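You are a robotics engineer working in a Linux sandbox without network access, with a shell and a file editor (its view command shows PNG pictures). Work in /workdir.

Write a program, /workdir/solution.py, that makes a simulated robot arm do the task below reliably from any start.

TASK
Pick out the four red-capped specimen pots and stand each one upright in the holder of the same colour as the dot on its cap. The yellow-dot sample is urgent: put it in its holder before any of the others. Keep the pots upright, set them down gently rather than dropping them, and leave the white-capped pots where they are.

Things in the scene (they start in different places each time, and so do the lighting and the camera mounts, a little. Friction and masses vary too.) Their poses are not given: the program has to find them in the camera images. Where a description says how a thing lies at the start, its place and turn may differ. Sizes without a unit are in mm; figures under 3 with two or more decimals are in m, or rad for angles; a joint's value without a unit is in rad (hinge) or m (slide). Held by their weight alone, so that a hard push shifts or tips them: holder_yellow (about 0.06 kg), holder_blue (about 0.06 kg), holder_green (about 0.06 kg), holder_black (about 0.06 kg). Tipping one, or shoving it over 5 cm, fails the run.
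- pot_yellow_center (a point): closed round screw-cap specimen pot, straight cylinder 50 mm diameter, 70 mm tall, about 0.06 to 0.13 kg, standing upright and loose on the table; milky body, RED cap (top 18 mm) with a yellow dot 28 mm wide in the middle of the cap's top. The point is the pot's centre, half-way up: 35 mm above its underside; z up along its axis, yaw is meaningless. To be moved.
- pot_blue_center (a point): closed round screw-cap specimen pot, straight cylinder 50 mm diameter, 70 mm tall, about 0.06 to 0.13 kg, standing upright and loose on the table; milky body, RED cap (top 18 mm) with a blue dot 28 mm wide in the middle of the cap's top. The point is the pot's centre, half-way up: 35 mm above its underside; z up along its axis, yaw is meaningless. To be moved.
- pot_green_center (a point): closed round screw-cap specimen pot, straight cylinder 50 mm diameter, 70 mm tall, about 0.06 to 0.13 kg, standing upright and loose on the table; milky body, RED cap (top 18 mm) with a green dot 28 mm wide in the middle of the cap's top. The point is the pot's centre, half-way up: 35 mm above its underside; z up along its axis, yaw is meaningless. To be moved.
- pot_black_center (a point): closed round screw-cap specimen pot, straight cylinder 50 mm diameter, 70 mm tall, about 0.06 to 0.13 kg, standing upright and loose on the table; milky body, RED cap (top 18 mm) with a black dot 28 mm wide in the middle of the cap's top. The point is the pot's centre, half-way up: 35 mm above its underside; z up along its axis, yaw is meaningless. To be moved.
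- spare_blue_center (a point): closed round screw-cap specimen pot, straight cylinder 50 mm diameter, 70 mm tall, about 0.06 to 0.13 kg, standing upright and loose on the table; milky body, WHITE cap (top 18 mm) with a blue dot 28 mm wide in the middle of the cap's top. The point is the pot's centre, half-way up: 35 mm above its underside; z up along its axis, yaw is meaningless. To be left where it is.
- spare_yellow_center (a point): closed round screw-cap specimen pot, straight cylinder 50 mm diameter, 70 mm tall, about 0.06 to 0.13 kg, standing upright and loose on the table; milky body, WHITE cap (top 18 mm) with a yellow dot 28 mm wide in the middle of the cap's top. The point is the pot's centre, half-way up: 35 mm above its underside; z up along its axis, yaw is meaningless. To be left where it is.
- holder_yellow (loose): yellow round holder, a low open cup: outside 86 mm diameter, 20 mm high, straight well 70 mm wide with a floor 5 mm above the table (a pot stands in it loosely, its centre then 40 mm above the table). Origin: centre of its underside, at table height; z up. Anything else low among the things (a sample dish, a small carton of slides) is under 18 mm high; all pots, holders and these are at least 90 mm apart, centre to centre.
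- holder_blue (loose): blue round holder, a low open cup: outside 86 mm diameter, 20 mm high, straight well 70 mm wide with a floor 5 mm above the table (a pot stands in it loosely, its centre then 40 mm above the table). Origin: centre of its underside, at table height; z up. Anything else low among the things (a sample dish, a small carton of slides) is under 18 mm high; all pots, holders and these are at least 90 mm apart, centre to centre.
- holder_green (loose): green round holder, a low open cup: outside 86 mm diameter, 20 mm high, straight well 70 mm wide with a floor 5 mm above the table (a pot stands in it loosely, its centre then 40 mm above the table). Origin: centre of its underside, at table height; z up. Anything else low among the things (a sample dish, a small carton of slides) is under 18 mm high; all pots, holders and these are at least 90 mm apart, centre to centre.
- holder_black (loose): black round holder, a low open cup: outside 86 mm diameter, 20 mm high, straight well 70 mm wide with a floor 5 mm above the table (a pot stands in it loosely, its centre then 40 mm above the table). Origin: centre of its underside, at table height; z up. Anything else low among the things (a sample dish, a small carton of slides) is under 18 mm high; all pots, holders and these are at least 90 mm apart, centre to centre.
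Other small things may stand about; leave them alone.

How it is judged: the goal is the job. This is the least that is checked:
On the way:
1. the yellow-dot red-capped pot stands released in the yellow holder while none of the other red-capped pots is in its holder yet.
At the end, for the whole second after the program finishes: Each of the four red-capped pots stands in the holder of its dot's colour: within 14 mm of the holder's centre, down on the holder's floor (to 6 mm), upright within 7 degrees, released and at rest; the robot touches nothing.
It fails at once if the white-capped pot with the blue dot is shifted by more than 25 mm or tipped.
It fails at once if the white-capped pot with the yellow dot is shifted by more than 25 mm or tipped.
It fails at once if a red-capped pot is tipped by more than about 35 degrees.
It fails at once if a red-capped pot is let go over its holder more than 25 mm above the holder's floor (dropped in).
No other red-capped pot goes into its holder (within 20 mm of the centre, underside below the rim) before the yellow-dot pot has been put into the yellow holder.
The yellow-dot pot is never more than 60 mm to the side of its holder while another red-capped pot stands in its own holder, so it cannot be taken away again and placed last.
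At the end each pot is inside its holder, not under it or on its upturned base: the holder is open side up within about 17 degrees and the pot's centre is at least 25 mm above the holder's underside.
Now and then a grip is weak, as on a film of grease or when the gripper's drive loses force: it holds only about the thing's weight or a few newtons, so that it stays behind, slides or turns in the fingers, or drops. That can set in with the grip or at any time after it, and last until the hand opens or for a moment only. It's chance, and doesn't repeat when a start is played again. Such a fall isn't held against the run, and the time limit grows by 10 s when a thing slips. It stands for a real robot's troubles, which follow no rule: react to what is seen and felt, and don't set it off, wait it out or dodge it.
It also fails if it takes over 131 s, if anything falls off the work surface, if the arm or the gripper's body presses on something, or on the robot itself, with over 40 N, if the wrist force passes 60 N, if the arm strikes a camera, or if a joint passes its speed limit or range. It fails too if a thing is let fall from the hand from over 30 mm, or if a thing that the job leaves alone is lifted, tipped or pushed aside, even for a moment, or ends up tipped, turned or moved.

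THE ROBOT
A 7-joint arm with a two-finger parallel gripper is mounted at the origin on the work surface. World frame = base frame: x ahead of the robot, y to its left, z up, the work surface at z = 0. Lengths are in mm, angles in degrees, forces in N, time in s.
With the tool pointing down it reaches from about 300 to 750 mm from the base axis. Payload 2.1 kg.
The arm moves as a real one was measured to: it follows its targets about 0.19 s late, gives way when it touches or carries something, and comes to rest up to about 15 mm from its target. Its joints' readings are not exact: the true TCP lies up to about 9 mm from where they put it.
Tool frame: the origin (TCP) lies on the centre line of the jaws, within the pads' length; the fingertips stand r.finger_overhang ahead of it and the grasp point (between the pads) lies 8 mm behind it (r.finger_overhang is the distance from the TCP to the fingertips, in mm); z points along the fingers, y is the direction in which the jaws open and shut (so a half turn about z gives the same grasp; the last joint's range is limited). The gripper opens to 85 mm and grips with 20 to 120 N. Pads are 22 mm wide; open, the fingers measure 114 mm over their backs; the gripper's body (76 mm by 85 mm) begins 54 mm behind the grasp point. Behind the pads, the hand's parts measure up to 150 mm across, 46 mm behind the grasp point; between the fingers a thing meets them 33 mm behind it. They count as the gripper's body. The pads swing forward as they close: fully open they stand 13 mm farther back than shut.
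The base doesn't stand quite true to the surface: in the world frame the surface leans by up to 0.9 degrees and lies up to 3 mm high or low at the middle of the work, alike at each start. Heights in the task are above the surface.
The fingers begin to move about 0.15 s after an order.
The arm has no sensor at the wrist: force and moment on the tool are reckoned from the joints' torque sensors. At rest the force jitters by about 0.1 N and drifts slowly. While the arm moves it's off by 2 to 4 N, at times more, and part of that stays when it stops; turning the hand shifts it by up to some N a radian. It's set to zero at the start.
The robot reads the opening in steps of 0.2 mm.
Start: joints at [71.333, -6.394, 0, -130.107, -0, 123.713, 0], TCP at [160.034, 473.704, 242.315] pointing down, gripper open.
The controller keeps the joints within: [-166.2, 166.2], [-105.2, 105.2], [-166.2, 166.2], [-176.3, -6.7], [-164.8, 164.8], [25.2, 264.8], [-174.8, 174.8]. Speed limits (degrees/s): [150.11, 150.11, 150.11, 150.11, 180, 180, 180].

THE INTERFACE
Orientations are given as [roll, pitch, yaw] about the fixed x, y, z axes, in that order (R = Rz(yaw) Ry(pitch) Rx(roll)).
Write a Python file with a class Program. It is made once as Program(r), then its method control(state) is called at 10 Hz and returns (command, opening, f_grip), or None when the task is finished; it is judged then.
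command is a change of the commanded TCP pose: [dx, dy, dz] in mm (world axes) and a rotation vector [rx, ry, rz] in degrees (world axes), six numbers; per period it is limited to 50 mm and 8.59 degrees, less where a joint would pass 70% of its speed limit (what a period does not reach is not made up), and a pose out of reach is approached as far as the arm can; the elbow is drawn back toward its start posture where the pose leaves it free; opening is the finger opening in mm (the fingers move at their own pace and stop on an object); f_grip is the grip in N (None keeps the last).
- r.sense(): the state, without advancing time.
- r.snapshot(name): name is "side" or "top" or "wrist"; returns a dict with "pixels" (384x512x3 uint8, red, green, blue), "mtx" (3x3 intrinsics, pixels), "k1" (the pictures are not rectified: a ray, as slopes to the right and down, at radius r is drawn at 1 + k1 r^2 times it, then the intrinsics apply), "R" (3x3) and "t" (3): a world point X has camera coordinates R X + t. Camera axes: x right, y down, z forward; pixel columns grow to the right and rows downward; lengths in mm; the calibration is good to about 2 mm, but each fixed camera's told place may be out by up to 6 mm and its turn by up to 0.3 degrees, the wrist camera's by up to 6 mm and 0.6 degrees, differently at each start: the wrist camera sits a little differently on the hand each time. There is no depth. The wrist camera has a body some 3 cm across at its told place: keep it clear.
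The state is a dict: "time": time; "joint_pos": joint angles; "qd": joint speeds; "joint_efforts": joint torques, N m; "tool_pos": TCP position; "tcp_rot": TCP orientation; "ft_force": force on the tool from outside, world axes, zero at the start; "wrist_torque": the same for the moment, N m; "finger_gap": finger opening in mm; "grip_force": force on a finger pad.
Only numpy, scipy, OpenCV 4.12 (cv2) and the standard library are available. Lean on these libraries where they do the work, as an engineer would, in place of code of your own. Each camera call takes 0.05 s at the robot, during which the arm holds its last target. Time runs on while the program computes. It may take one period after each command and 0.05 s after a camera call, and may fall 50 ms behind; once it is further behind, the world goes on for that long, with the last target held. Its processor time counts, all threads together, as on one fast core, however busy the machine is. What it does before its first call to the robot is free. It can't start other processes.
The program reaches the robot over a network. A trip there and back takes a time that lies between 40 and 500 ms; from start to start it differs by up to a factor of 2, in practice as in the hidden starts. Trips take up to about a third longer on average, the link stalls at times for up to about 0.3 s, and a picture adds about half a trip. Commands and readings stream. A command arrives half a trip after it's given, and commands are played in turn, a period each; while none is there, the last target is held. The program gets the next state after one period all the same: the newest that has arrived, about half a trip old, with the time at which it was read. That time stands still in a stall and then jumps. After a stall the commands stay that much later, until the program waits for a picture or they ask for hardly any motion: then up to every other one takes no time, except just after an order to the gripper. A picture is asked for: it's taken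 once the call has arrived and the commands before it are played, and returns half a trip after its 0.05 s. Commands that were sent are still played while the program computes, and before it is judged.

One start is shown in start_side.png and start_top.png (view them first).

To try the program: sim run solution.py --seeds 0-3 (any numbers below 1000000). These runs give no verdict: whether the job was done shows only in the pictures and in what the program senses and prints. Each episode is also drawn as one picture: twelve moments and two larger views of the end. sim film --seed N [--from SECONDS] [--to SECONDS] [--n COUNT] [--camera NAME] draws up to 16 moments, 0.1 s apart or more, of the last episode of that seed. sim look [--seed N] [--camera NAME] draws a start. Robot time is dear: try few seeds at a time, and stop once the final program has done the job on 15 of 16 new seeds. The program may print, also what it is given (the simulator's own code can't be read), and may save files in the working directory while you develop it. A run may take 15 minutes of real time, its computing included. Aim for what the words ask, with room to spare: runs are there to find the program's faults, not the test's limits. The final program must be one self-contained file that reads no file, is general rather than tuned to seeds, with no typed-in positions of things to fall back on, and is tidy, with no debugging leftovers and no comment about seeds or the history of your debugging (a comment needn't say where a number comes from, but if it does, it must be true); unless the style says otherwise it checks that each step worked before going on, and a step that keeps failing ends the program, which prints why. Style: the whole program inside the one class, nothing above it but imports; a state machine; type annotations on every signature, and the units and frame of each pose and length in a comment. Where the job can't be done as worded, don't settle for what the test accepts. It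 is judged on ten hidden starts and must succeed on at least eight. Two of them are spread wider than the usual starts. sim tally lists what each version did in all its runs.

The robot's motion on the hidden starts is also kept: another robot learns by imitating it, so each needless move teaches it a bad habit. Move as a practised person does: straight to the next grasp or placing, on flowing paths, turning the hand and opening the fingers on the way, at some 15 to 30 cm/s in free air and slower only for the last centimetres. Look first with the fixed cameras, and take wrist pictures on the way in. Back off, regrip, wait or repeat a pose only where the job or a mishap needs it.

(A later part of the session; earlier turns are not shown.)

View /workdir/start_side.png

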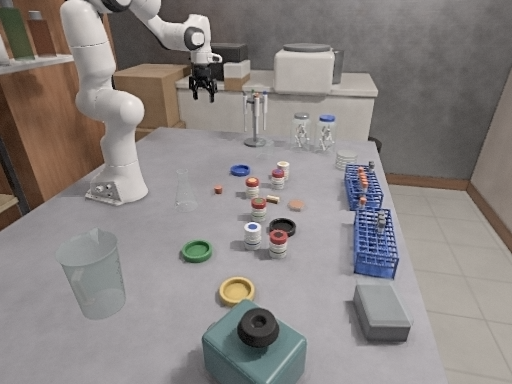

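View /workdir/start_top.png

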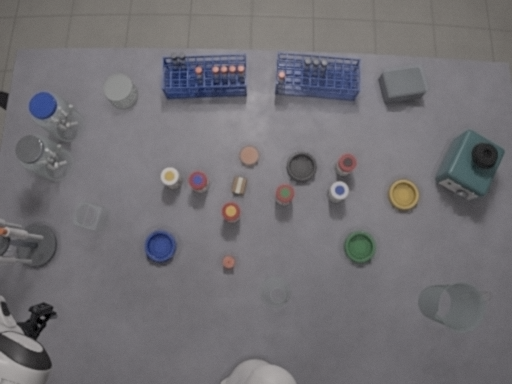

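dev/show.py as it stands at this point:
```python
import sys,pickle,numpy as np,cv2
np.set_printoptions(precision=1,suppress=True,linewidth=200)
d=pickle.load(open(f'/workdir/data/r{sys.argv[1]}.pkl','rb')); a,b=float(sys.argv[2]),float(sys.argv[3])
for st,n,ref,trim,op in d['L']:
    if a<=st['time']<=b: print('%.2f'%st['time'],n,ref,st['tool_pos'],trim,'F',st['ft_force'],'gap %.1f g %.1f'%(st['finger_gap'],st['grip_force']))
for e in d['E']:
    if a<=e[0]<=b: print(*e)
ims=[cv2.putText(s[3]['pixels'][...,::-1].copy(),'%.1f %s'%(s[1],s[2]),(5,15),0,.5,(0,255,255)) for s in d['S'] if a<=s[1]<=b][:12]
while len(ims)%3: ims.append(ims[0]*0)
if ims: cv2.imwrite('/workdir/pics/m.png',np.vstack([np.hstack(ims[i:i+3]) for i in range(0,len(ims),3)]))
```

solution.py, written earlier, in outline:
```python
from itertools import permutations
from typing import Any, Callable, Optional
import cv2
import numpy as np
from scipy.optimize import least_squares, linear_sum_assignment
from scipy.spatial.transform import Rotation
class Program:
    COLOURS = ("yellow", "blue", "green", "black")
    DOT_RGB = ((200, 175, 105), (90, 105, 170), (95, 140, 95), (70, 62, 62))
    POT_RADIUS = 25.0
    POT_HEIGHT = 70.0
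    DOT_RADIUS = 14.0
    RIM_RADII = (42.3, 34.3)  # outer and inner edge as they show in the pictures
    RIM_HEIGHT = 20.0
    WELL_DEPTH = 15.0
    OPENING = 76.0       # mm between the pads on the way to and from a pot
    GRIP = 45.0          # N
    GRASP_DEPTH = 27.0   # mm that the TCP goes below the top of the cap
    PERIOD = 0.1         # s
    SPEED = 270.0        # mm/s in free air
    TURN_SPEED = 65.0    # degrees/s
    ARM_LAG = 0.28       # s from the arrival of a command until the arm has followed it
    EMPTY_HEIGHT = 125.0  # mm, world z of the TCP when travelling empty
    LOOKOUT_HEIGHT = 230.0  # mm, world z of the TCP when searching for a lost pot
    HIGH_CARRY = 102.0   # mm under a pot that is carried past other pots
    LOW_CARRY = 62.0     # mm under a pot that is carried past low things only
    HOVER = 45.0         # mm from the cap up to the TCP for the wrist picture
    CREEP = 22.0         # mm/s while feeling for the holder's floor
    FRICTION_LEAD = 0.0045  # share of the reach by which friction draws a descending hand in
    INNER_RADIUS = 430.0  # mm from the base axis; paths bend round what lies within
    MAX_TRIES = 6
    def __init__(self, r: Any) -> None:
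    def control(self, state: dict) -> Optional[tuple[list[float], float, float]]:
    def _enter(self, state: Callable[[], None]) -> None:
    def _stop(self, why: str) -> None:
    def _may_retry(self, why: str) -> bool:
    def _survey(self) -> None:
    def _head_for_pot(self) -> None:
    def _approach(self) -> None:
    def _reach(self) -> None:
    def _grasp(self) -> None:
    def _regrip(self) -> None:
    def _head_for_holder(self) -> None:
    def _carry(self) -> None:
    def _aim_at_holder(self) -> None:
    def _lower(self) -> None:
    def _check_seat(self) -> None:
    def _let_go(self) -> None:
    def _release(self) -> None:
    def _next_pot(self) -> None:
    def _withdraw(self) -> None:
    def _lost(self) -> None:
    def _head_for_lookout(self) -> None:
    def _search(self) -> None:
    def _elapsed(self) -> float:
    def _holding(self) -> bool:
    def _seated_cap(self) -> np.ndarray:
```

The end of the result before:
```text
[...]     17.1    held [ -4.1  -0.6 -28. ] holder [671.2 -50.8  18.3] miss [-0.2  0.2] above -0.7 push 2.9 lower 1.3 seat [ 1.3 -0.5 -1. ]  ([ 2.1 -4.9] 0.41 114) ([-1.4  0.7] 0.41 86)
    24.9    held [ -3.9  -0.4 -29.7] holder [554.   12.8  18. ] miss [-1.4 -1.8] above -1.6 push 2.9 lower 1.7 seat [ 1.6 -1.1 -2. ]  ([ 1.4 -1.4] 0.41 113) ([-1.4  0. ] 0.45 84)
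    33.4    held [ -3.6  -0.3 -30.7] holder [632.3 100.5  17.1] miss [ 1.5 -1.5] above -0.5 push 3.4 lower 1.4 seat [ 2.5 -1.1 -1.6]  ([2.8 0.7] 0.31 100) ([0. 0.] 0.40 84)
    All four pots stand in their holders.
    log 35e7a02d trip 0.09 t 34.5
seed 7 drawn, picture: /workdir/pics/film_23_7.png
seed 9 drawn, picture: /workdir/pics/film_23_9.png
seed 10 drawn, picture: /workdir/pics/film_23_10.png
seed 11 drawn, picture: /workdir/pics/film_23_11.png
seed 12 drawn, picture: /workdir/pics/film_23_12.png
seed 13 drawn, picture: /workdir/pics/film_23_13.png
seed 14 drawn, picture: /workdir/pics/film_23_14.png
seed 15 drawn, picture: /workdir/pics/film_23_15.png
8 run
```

```bash
cd /workdir; python3 dev/show.py 21b0dd7e 0 24 | grep -E "cap|holder"; python3 dev/show.py 21b0dd7e 21.5 23.7 ; python3 dev/show.py 21b0dd7e 2 24 >/dev/null
```

View /workdir/pics/m.png

```text
2.4917 cap [537. 333.  70.] [551.4 329.   68.9] 0.011757740000000072
6.25 cap [385.7 304.9 122.8] [385.2 304.8 115.3] 0.008023765999999988
6.25 holder (0.51, np.float32(110.0)) [373.4 293.3  19. ] [374.8 301.   19. ] 0.017383373000000035
8.0083 cap [374.3 300.1  67.8] [374.4 299.7  68.4] 0.009993633000000002
8.0083 holder (0.38, np.float32(64.0)) [374.8 301.   19. ] [374.1 301.7  19. ] 0.015765918000000045
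10.5833 cap [697.5  35.6  69.7] [700.1  30.6  61.8] 0.01358963000000002
14.8333 cap [ 417.8 -199.1  146.2] [ 413.5 -199.8  150.4] 0.006490163000000049
14.8333 holder (0.5, np.float32(133.0)) [ 404.  -201.6    8.2] [ 394.2 -212.1    8.2] 0.015633116000000058
16.4083 cap [ 394.3 -213.    74.9] [ 394.2 -213.1   75.1] 0.00986218300000008
16.4083 holder (0.5, np.float32(86.0)) [ 394.2 -212.1    8.2] [ 396.3 -209.3    8.2] 0.016004108999999822
16.7583 cap [ 394.1 -213.    74.8] [ 393.4 -213.6   75.2] 0.009701771999999886
16.7583 holder (0.5, np.float32(80.0)) [ 396.3 -209.3    8.2] [ 396.3 -208.6    8.2] 0.01599909700000013
18.8167 cap [ 539.3 -417.3   68. ] [ 539.  -411.4   71.9] 0.009582597999999942
22.025 cap [ 645.1 -251.8  129.9] [ 643.  -251.7  131.7] 0.01053216400000001
22.025 holder (0.44, np.float32(100.0)) [ 645.  -255.1   18.3] [ 649.9 -255.8   18.3] 0.01962945199999999
23.5083 cap [ 651.7 -257.    77.1] [ 652.2 -255.9   76. ] 0.009708637000000131
23.5083 holder (0.48, np.float32(100.0)) [ 649.9 -255.8   18.3] [ 642.2 -259.3   18.3] 0.01960616199999987
21.51 _carry [ 647.7 -259.3  104.8    2.3] [ 605.  -321.8  102.7] [-0.9  0.3] F [-1.3 -0.1 -0.1] gap 49.3 g 46.8
21.62 _carry [ 650.6 -255.3  104.     2.3] [ 617.5 -297.6  102.8] [-0.9  0.3] F [-1.8  0.9 -0.7] gap 49.3 g 46.8
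21.72 _carry [ 651.  -254.8  103.4    2.3] [ 628.4 -278.   103.2] [-0.9  0.3] F [-1.4  0.4 -0.4] gap 49.3 g 46.8
21.82 _lower [ 651.5 -255.4   92.5    2.3] [ 638.  -262.5  103.5] [ 0.4 -0.2] F [-1.7  0.8  0.4] gap 49.3 g 46.8
22.12 _lower [ 651.8 -255.8   82.7    2.3] [ 649.  -248.8  100.8] [ 1.7 -1.7] F [-0.7  0.   0.2] gap 49.3 g 46.8
22.22 _lower [ 651.9 -255.9   74.     2.3] [ 649.3 -249.2  100. ] [ 2.9 -3. ] F [-0.8  0.3  0.4] gap 49.3 g 46.8
22.29 _lower [ 651.9 -255.9   66.3    2.3] [ 649.2 -249.3   98.2] [ 3.9 -4.3] F [-0.8  1.3  0.4] gap 49.3 g 46.8
22.42 _lower [ 651.9 -255.9   59.8    2.3] [ 648.4 -249.3   90.4] [ 4.3 -5.3] F [-0.4  1.1  1. ] gap 49.3 g 46.7
22.52 _lower [ 651.9 -255.9   54.4    2.3] [ 647.5 -249.7   81.2] [ 5.  -6.3] F [-0.9  0.3 -0.1] gap 49.3 g 46.7
22.62 _lower [ 651.9 -255.9   50.     2.3] [ 647.4 -250.7   72.1] [ 5.7 -7.2] F [-0.8  0.2  0.1] gap 49.3 g 46.7
22.72 _lower [ 651.9 -255.9   46.7    2.3] [ 648.  -252.    63.9] [ 6.3 -7.7] F [-0.8  1.1  0.6] gap 49.3 g 46.7
22.80 _lower [ 651.9 -255.9   44.6    2.3] [ 648.7 -253.    58.2] [ 6.7 -8.1] F [-0.5  1.   0.3] gap 49.3 g 46.7
22.92 _lower [ 651.9 -255.9   42.4    2.3] [ 649.6 -254.2   51.8] [ 7.  -8.3] F [-0.6 -0.7  0. ] gap 49.3 g 46.7
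23.02 _lower [ 651.9 -255.9   40.2    2.3] [ 650.7 -255.1   48.7] [ 7.  -8.3] F [-1.2  0.   1.4] gap 49.3 g 46.7
23.12 _release [ 651.9 -255.9   44.4    2.3] [ 652.  -256.    48.6] [ 7.  -8.3] F [-3.5  2.2  8.8] gap 49.3 g 48.3
23.22 _release [ 651.9 -255.9   48.6    2.3] [ 652.9 -256.4   48.6] [ 7.  -8.3] F [-2.3  0.4  4.3] gap 49.3 g 47.4
23.32 _approach [ 651.9 -255.9   51.4    2.3] [ 653.4 -256.6   48.6] [ 6.1 -7.1] F [-2.6  0.5  3.8] gap 49.3 g 47.4
23.61 _approach [ 651.9 -255.9   67.7    2.3] [ 653.9 -256.9   48. ] [ 3.6 -5.4] F [-1.5  0.9  0.4] gap 76.0 g 0.0
22.025 cap [ 645.1 -251.8  129.9] [ 643.  -251.7  131.7] 0.01053216400000001
22.025 holder (0.44, np.float32(100.0)) [ 645.  -255.1   18.3] [ 649.9 -255.8   18.3] 0.01962945199999999
23.5083 cap [ 651.7 -257.    77.1] [ 652.2 -255.9   76. ] 0.009708637000000131
23.5083 holder (0.48, np.float32(100.0)) [ 649.9 -255.8   18.3] [ 642.2 -259.3   18.3] 0.01960616199999987
```

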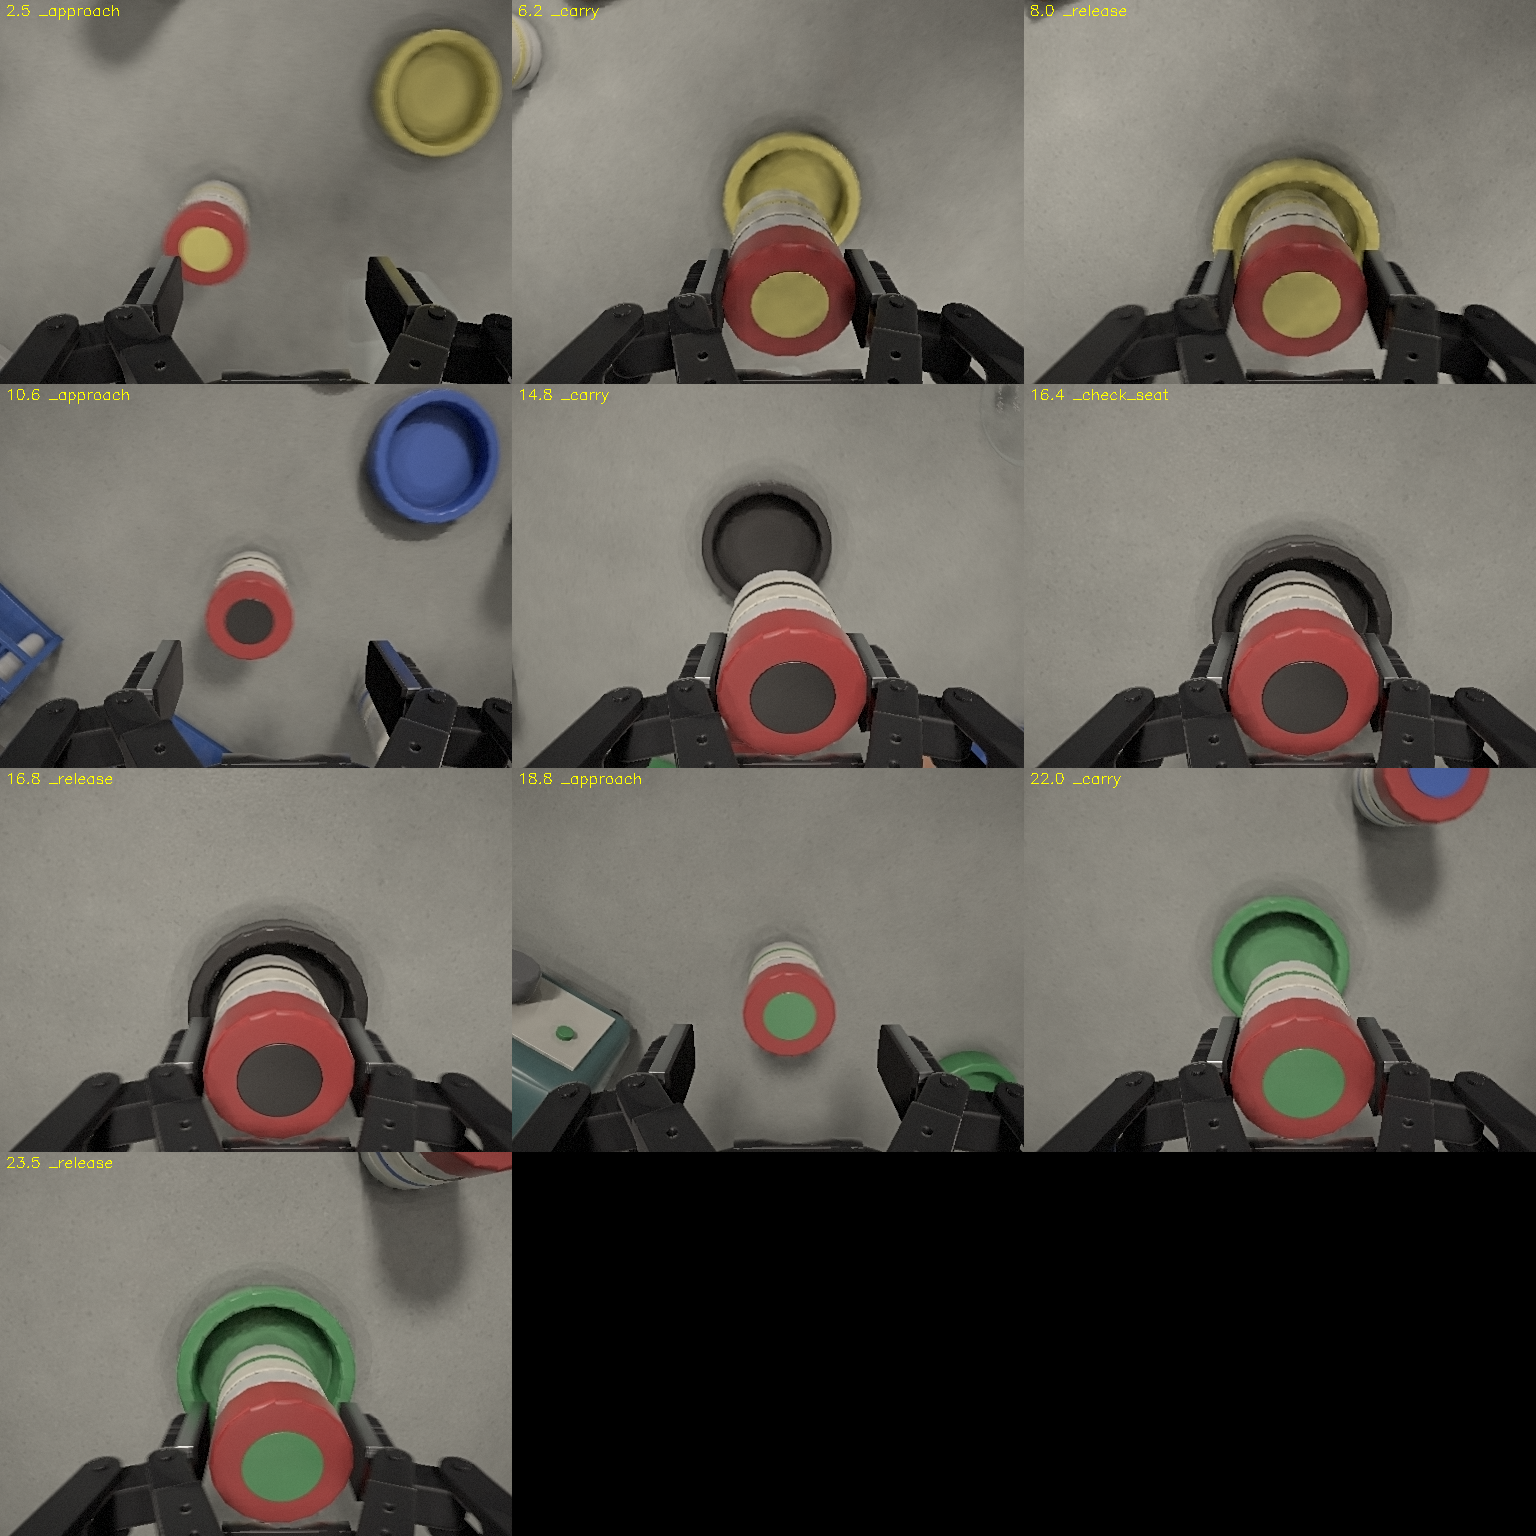

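```bash
cd /workdir; cat > dev/off6.py <<'E'
import sys; sys.path.insert(0,'.')
from solution import *
import pickle,glob
np.set_printoptions(precision=1,suppress=True,linewidth=220)
logs=[d for d in (pickle.load(open(f,'rb')) for f in glob.glob('data/r*.pkl')) if 'things' in d]
def W(d,s):
    p=Program(None); p.mount=d['mount']; p.mount_error=d['me']; p._picture=lambda n: dict(s[3]); return p,p._wrist_picture()
def fit(self,shot,guess,gam,mode,thr):
    px=(shot['pixels']/np.float32(255))**gam
    o=self._circle(24)
    a=np.median(self._sample(shot,px,(guess+9*o)[None])[0],axis=0); b=np.median(self._sample(shot,px,(guess+19*o)[None])[0],axis=0)
    w=np.float32([1,-1,0]) if mode=='rg' else (b-a) if mode=='proj' else np.float32([.3,.59,.11])
    w=w/(w@(b-a))*100
    redness=cv2.GaussianBlur(px@w,(0,0),.8)
    eye, outward, centre = -shot["R"].T @ shot["t"], self._circle(72), guess
    for reach in (7.0, 2.5):
        radii = self.DOT_RADIUS + np.linspace(-reach, reach, 41)
        rise = np.gradient(self._sample(shot, redness, centre + radii[:, None] * outward[:, None]), radii, axis=1)
        clear = rise.max(axis=1) > 3.0
        weight = np.maximum(rise - thr * rise.max(axis=1, keepdims=True), 0.0)[clear]
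        rays = centre + (weight @ radii / weight.sum(axis=1))[:, None] * outward[clear] - eye
        centre=least_squares(lambda c:np.linalg.norm(eye[:2] + rays[:, :2] * (c[2] - eye[2]) / rays[:, 2:] - c[:2], axis=1) - 14, centre, loss="cauchy", f_scale=0.08 * reach + 0.2).x
    return centre
cases=[]
for d in logs:
    E={e[0]:e for e in d['E'] if e[1]=='cap'}
    for s in d['S']:
        if s[2] in('_approach','_release') and s[1] in E and E[s[1]][-2] is not None: cases.append((*W(d,s),E[s[1]][-2],s[2],s[5][0]))
for prm in [(1,'rg',.7),(2.2,'rg',.7),(2.2,'rg',.2),(2.2,'proj',.2),(1.6,'proj',.2),(1,'proj',.2),(2.2,'proj',.6)]:
    C=np.array([fit(p,w,g,*prm) for p,w,g,k,c in cases]); rel=np.array([k=='_release' for *_,k,c in cases]); col=np.array([c for *_,c in cases])
    z=C[:,2]-70-5*rel; A=np.c_[np.ones(len(z)),C[:,0]-550,C[:,1]]; co=np.linalg.lstsq(A[rel],z[rel],rcond=None)[0]; r=z-A@co
    print(prm,co*[1,1000,1000],'rel sd %.1f'%r[rel].std(),[(c,'%.1f+-%.1f'%(r[~rel&(col==c)].mean(),r[~rel&(col==c)].std()),'%.1f'%r[rel&(col==c)].mean()) for c in Program.COLOURS])
d=pickle.load(open('data/r21b0dd7e.pkl','rb')); out=[]
for s,h in((d['S'][10],(649.9,-255.8,18.3)),(d['S'][10],(642.2,-259.3,18.3)),(d['S'][11],(642.2,-259.3,18.3))):
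    p,w=W(d,s); g=p._grid(h,(270,270),.22); im=p._sample(w,w['pixels'],g)[...,::-1].astype(np.uint8).copy()
    for r in p.RIM_RADII: cv2.circle(im,(270,270),int(r/.22),(255,255,0))
    out.append(im)
cv2.imwrite('pics/m.png',np.hstack(out))
E
python3 dev/off6.py
```

View /workdir/pics/m.png

```text
(1, 'rg', 0.7) [ -2.7   1.5 -15.5] rel sd 0.9 [('yellow', '3.7+-1.5', '1.1'), ('blue', '-2.1+-1.4', '-0.3'), ('green', '-2.0+-0.5', '-0.5'), ('black', '-2.5+-1.0', '-0.3')]
(2.2, 'rg', 0.7) [ -2.5   2.2 -16. ] rel sd 1.3 [('yellow', '-6.0+-4.0', '-0.8'), ('blue', '1.1+-1.5', '0.6'), ('green', '-1.7+-1.0', '-0.4'), ('black', '1.3+-0.6', '0.6')]
(2.2, 'rg', 0.2) [ -1.7   1.5 -14.8] rel sd 1.4 [('yellow', '-1.5+-2.2', '0.3'), ('blue', '0.3+-1.6', '0.2'), ('green', '-1.7+-0.8', '-0.9'), ('black', '0.7+-0.6', '0.4')]
(2.2, 'proj', 0.2) [ -2.4   2.  -14.5] rel sd 0.8 [('yellow', '0.7+-1.3', '-0.4'), ('blue', '-0.4+-1.7', '0.0'), ('green', '-0.4+-1.1', '-0.0'), ('black', '0.8+-0.6', '0.4')]
(1.6, 'proj', 0.2) [ -2.7   1.7 -14.7] rel sd 0.7 [('yellow', '1.6+-1.4', '0.0'), ('blue', '-0.8+-1.5', '-0.1'), ('green', '-1.2+-0.8', '-0.2'), ('black', '0.2+-0.8', '0.2')]
(1, 'proj', 0.2) [ -2.9   1.4 -14.9] rel sd 0.8 [('yellow', '2.5+-1.8', '0.4'), ('blue', '-1.1+-1.5', '-0.2'), ('green', '-1.8+-0.6', '-0.4'), ('black', '-0.5+-1.0', '0.1')]
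(2.2, 'proj', 0.6) [ -2.6   1.2 -15. ] rel sd 0.8 [('yellow', '1.4+-1.8', '-0.2'), ('blue', '0.1+-1.8', '-0.1'), ('green', '-0.5+-1.2', '0.0'), ('black', '0.7+-0.6', '0.2')]
```

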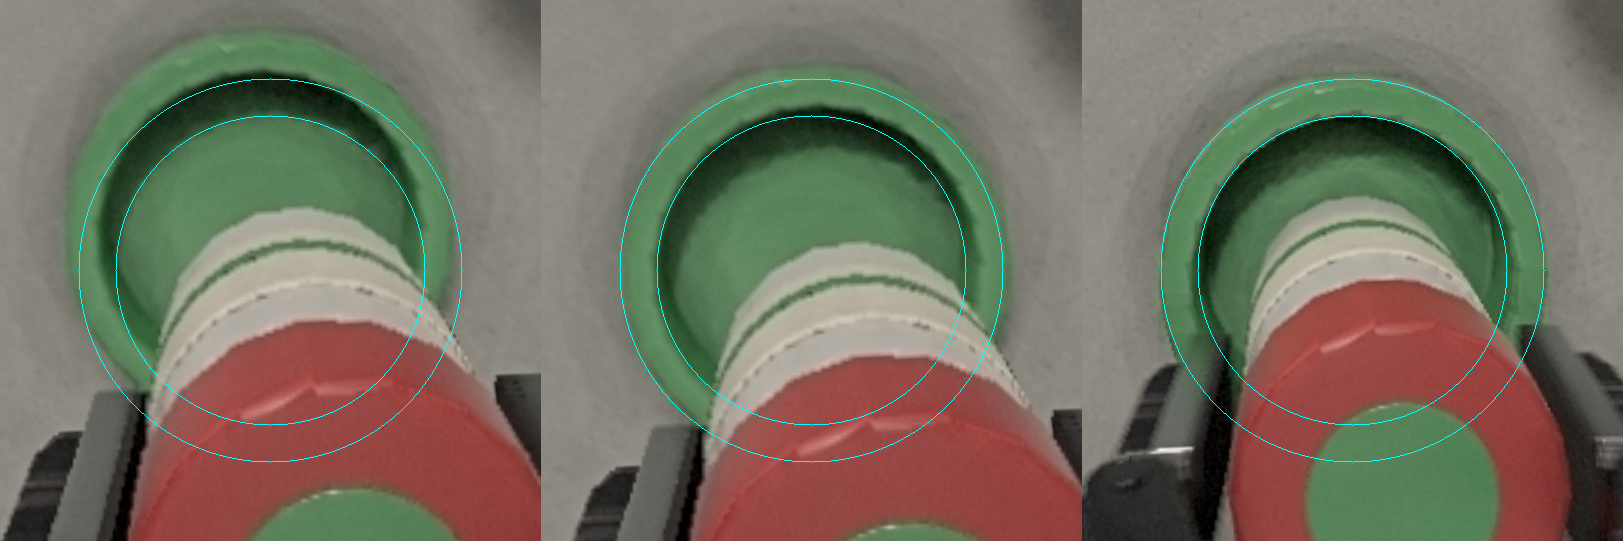

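```bash
cd /workdir; python3 - <<'E'
s=open('dev/off5.py').read()
a=s.index("cases=[]"); b=s.index("def run(")
s=s[:a]+'''import glob
cases=[]
for f in glob.glob('data/r*.pkl'):
    d=pickle.load(open(f,'rb'))
    if 'things' not in d: continue
    p=Program(None); p.mount=d['mount']; p.mount_error=d['me']
    E={e[0]:e for e in d['E'] if e[1]=='cap'}
    for s in d['S']:
        if s[2] in('_release','_carry') and s[1] in E and E[s[1]][-2] is not None:
            p._picture=lambda n: dict(s[3]); c=s[5][0]
            cases.append((p._wrist_picture(),d['things']['holder',c],E[s[1]][-2],c))
'''+s[b:s.index("for prm in")]+'''
col=np.array([c[3] for c in cases]); print(len(cases))
for prm in [(.006,.7,.9,0,1.),(.006,.7,.9,.5,1.),(.006,.7,.9,1,1.),(.006,.7,.7,.5,1.),(.015,.7,.7,.5,1.),(.006,.7,.9,2,1.)]:
    r=np.array([run(*c,*prm) for c in cases]); print(prm)
    for c in Program.COLOURS: print('   ',c,np.sort(r[col==c,0])[:3],np.sort((r[:,1]/r[:,0])[col==c])[-5:])
'''
s=s.replace("dist<7","dist<4.5")
open('dev/off7.py','w').write(s)
E
python3 dev/off7.py
```

```text
110
(0.006, 0.7, 0.9, 0, 1.0)
    yellow [0.4  0.44 0.45] [0.73 0.73 0.75 0.75 0.8 ]
    blue [0.35 0.38 0.39] [0.81 0.82 0.84 0.86 0.9 ]
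    green [0.37 0.38 0.38] [0.86 0.87 0.88 0.93 0.94]
    black [0.31 0.35 0.38] [0.83 0.83 0.84 0.84 0.9 ]
(0.006, 0.7, 0.9, 0.5, 1.0)
    yellow [0.55 0.6  0.61] [0.69 0.69 0.71 0.72 0.74]
    blue [0.48 0.53 0.53] [0.7  0.71 0.71 0.75 0.77]
    green [0.52 0.55 0.56] [0.7  0.71 0.71 0.75 0.75]
    black [0.4  0.4  0.41] [0.94 0.94 0.96 1.   1.  ]
(0.006, 0.7, 0.9, 1, 1.0)
    yellow [0.69 0.74 0.78] [0.72 0.72 0.73 0.75 0.75]
    blue [0.63 0.68 0.69] [0.66 0.69 0.71 0.71 0.71]
    green [0.7  0.72 0.73] [0.66 0.66 0.67 0.67 0.7 ]
    black [0.45 0.46 0.48] [1.04 1.08 1.09 1.12 1.17]
(0.006, 0.7, 0.7, 0.5, 1.0)
    yellow [0.59 0.65 0.65] [0.66 0.67 0.68 0.68 0.71]
    blue [0.52 0.58 0.58] [0.67 0.67 0.69 0.7  0.74]
    green [0.55 0.58 0.58] [0.7  0.71 0.74 0.76 0.77]
    black [0.42 0.43 0.43] [0.95 0.98 0.99 0.99 1.01]
(0.015, 0.7, 0.7, 0.5, 1.0)
    yellow [0.5  0.55 0.56] [0.62 0.62 0.63 0.63 0.68]
    blue [0.42 0.46 0.47] [0.66 0.67 0.67 0.67 0.74]
    green [0.46 0.48 0.49] [0.67 0.69 0.73 0.74 0.75]
    black [0.34 0.35 0.35] [0.96 0.96 0.98 1.01 1.01]
(0.006, 0.7, 0.9, 2, 1.0)
    yellow [0.99 1.03 1.06] [0.73 0.75 0.75 0.75 0.82]
    blue [0.92 0.97 1.  ] [0.65 0.67 0.71 0.72 0.75]
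    green [1.04 1.06 1.09] [0.65 0.66 0.66 0.68 0.7 ]
    black [0.56 0.57 0.66] [1.05 1.22 1.25 1.26 1.34]
```

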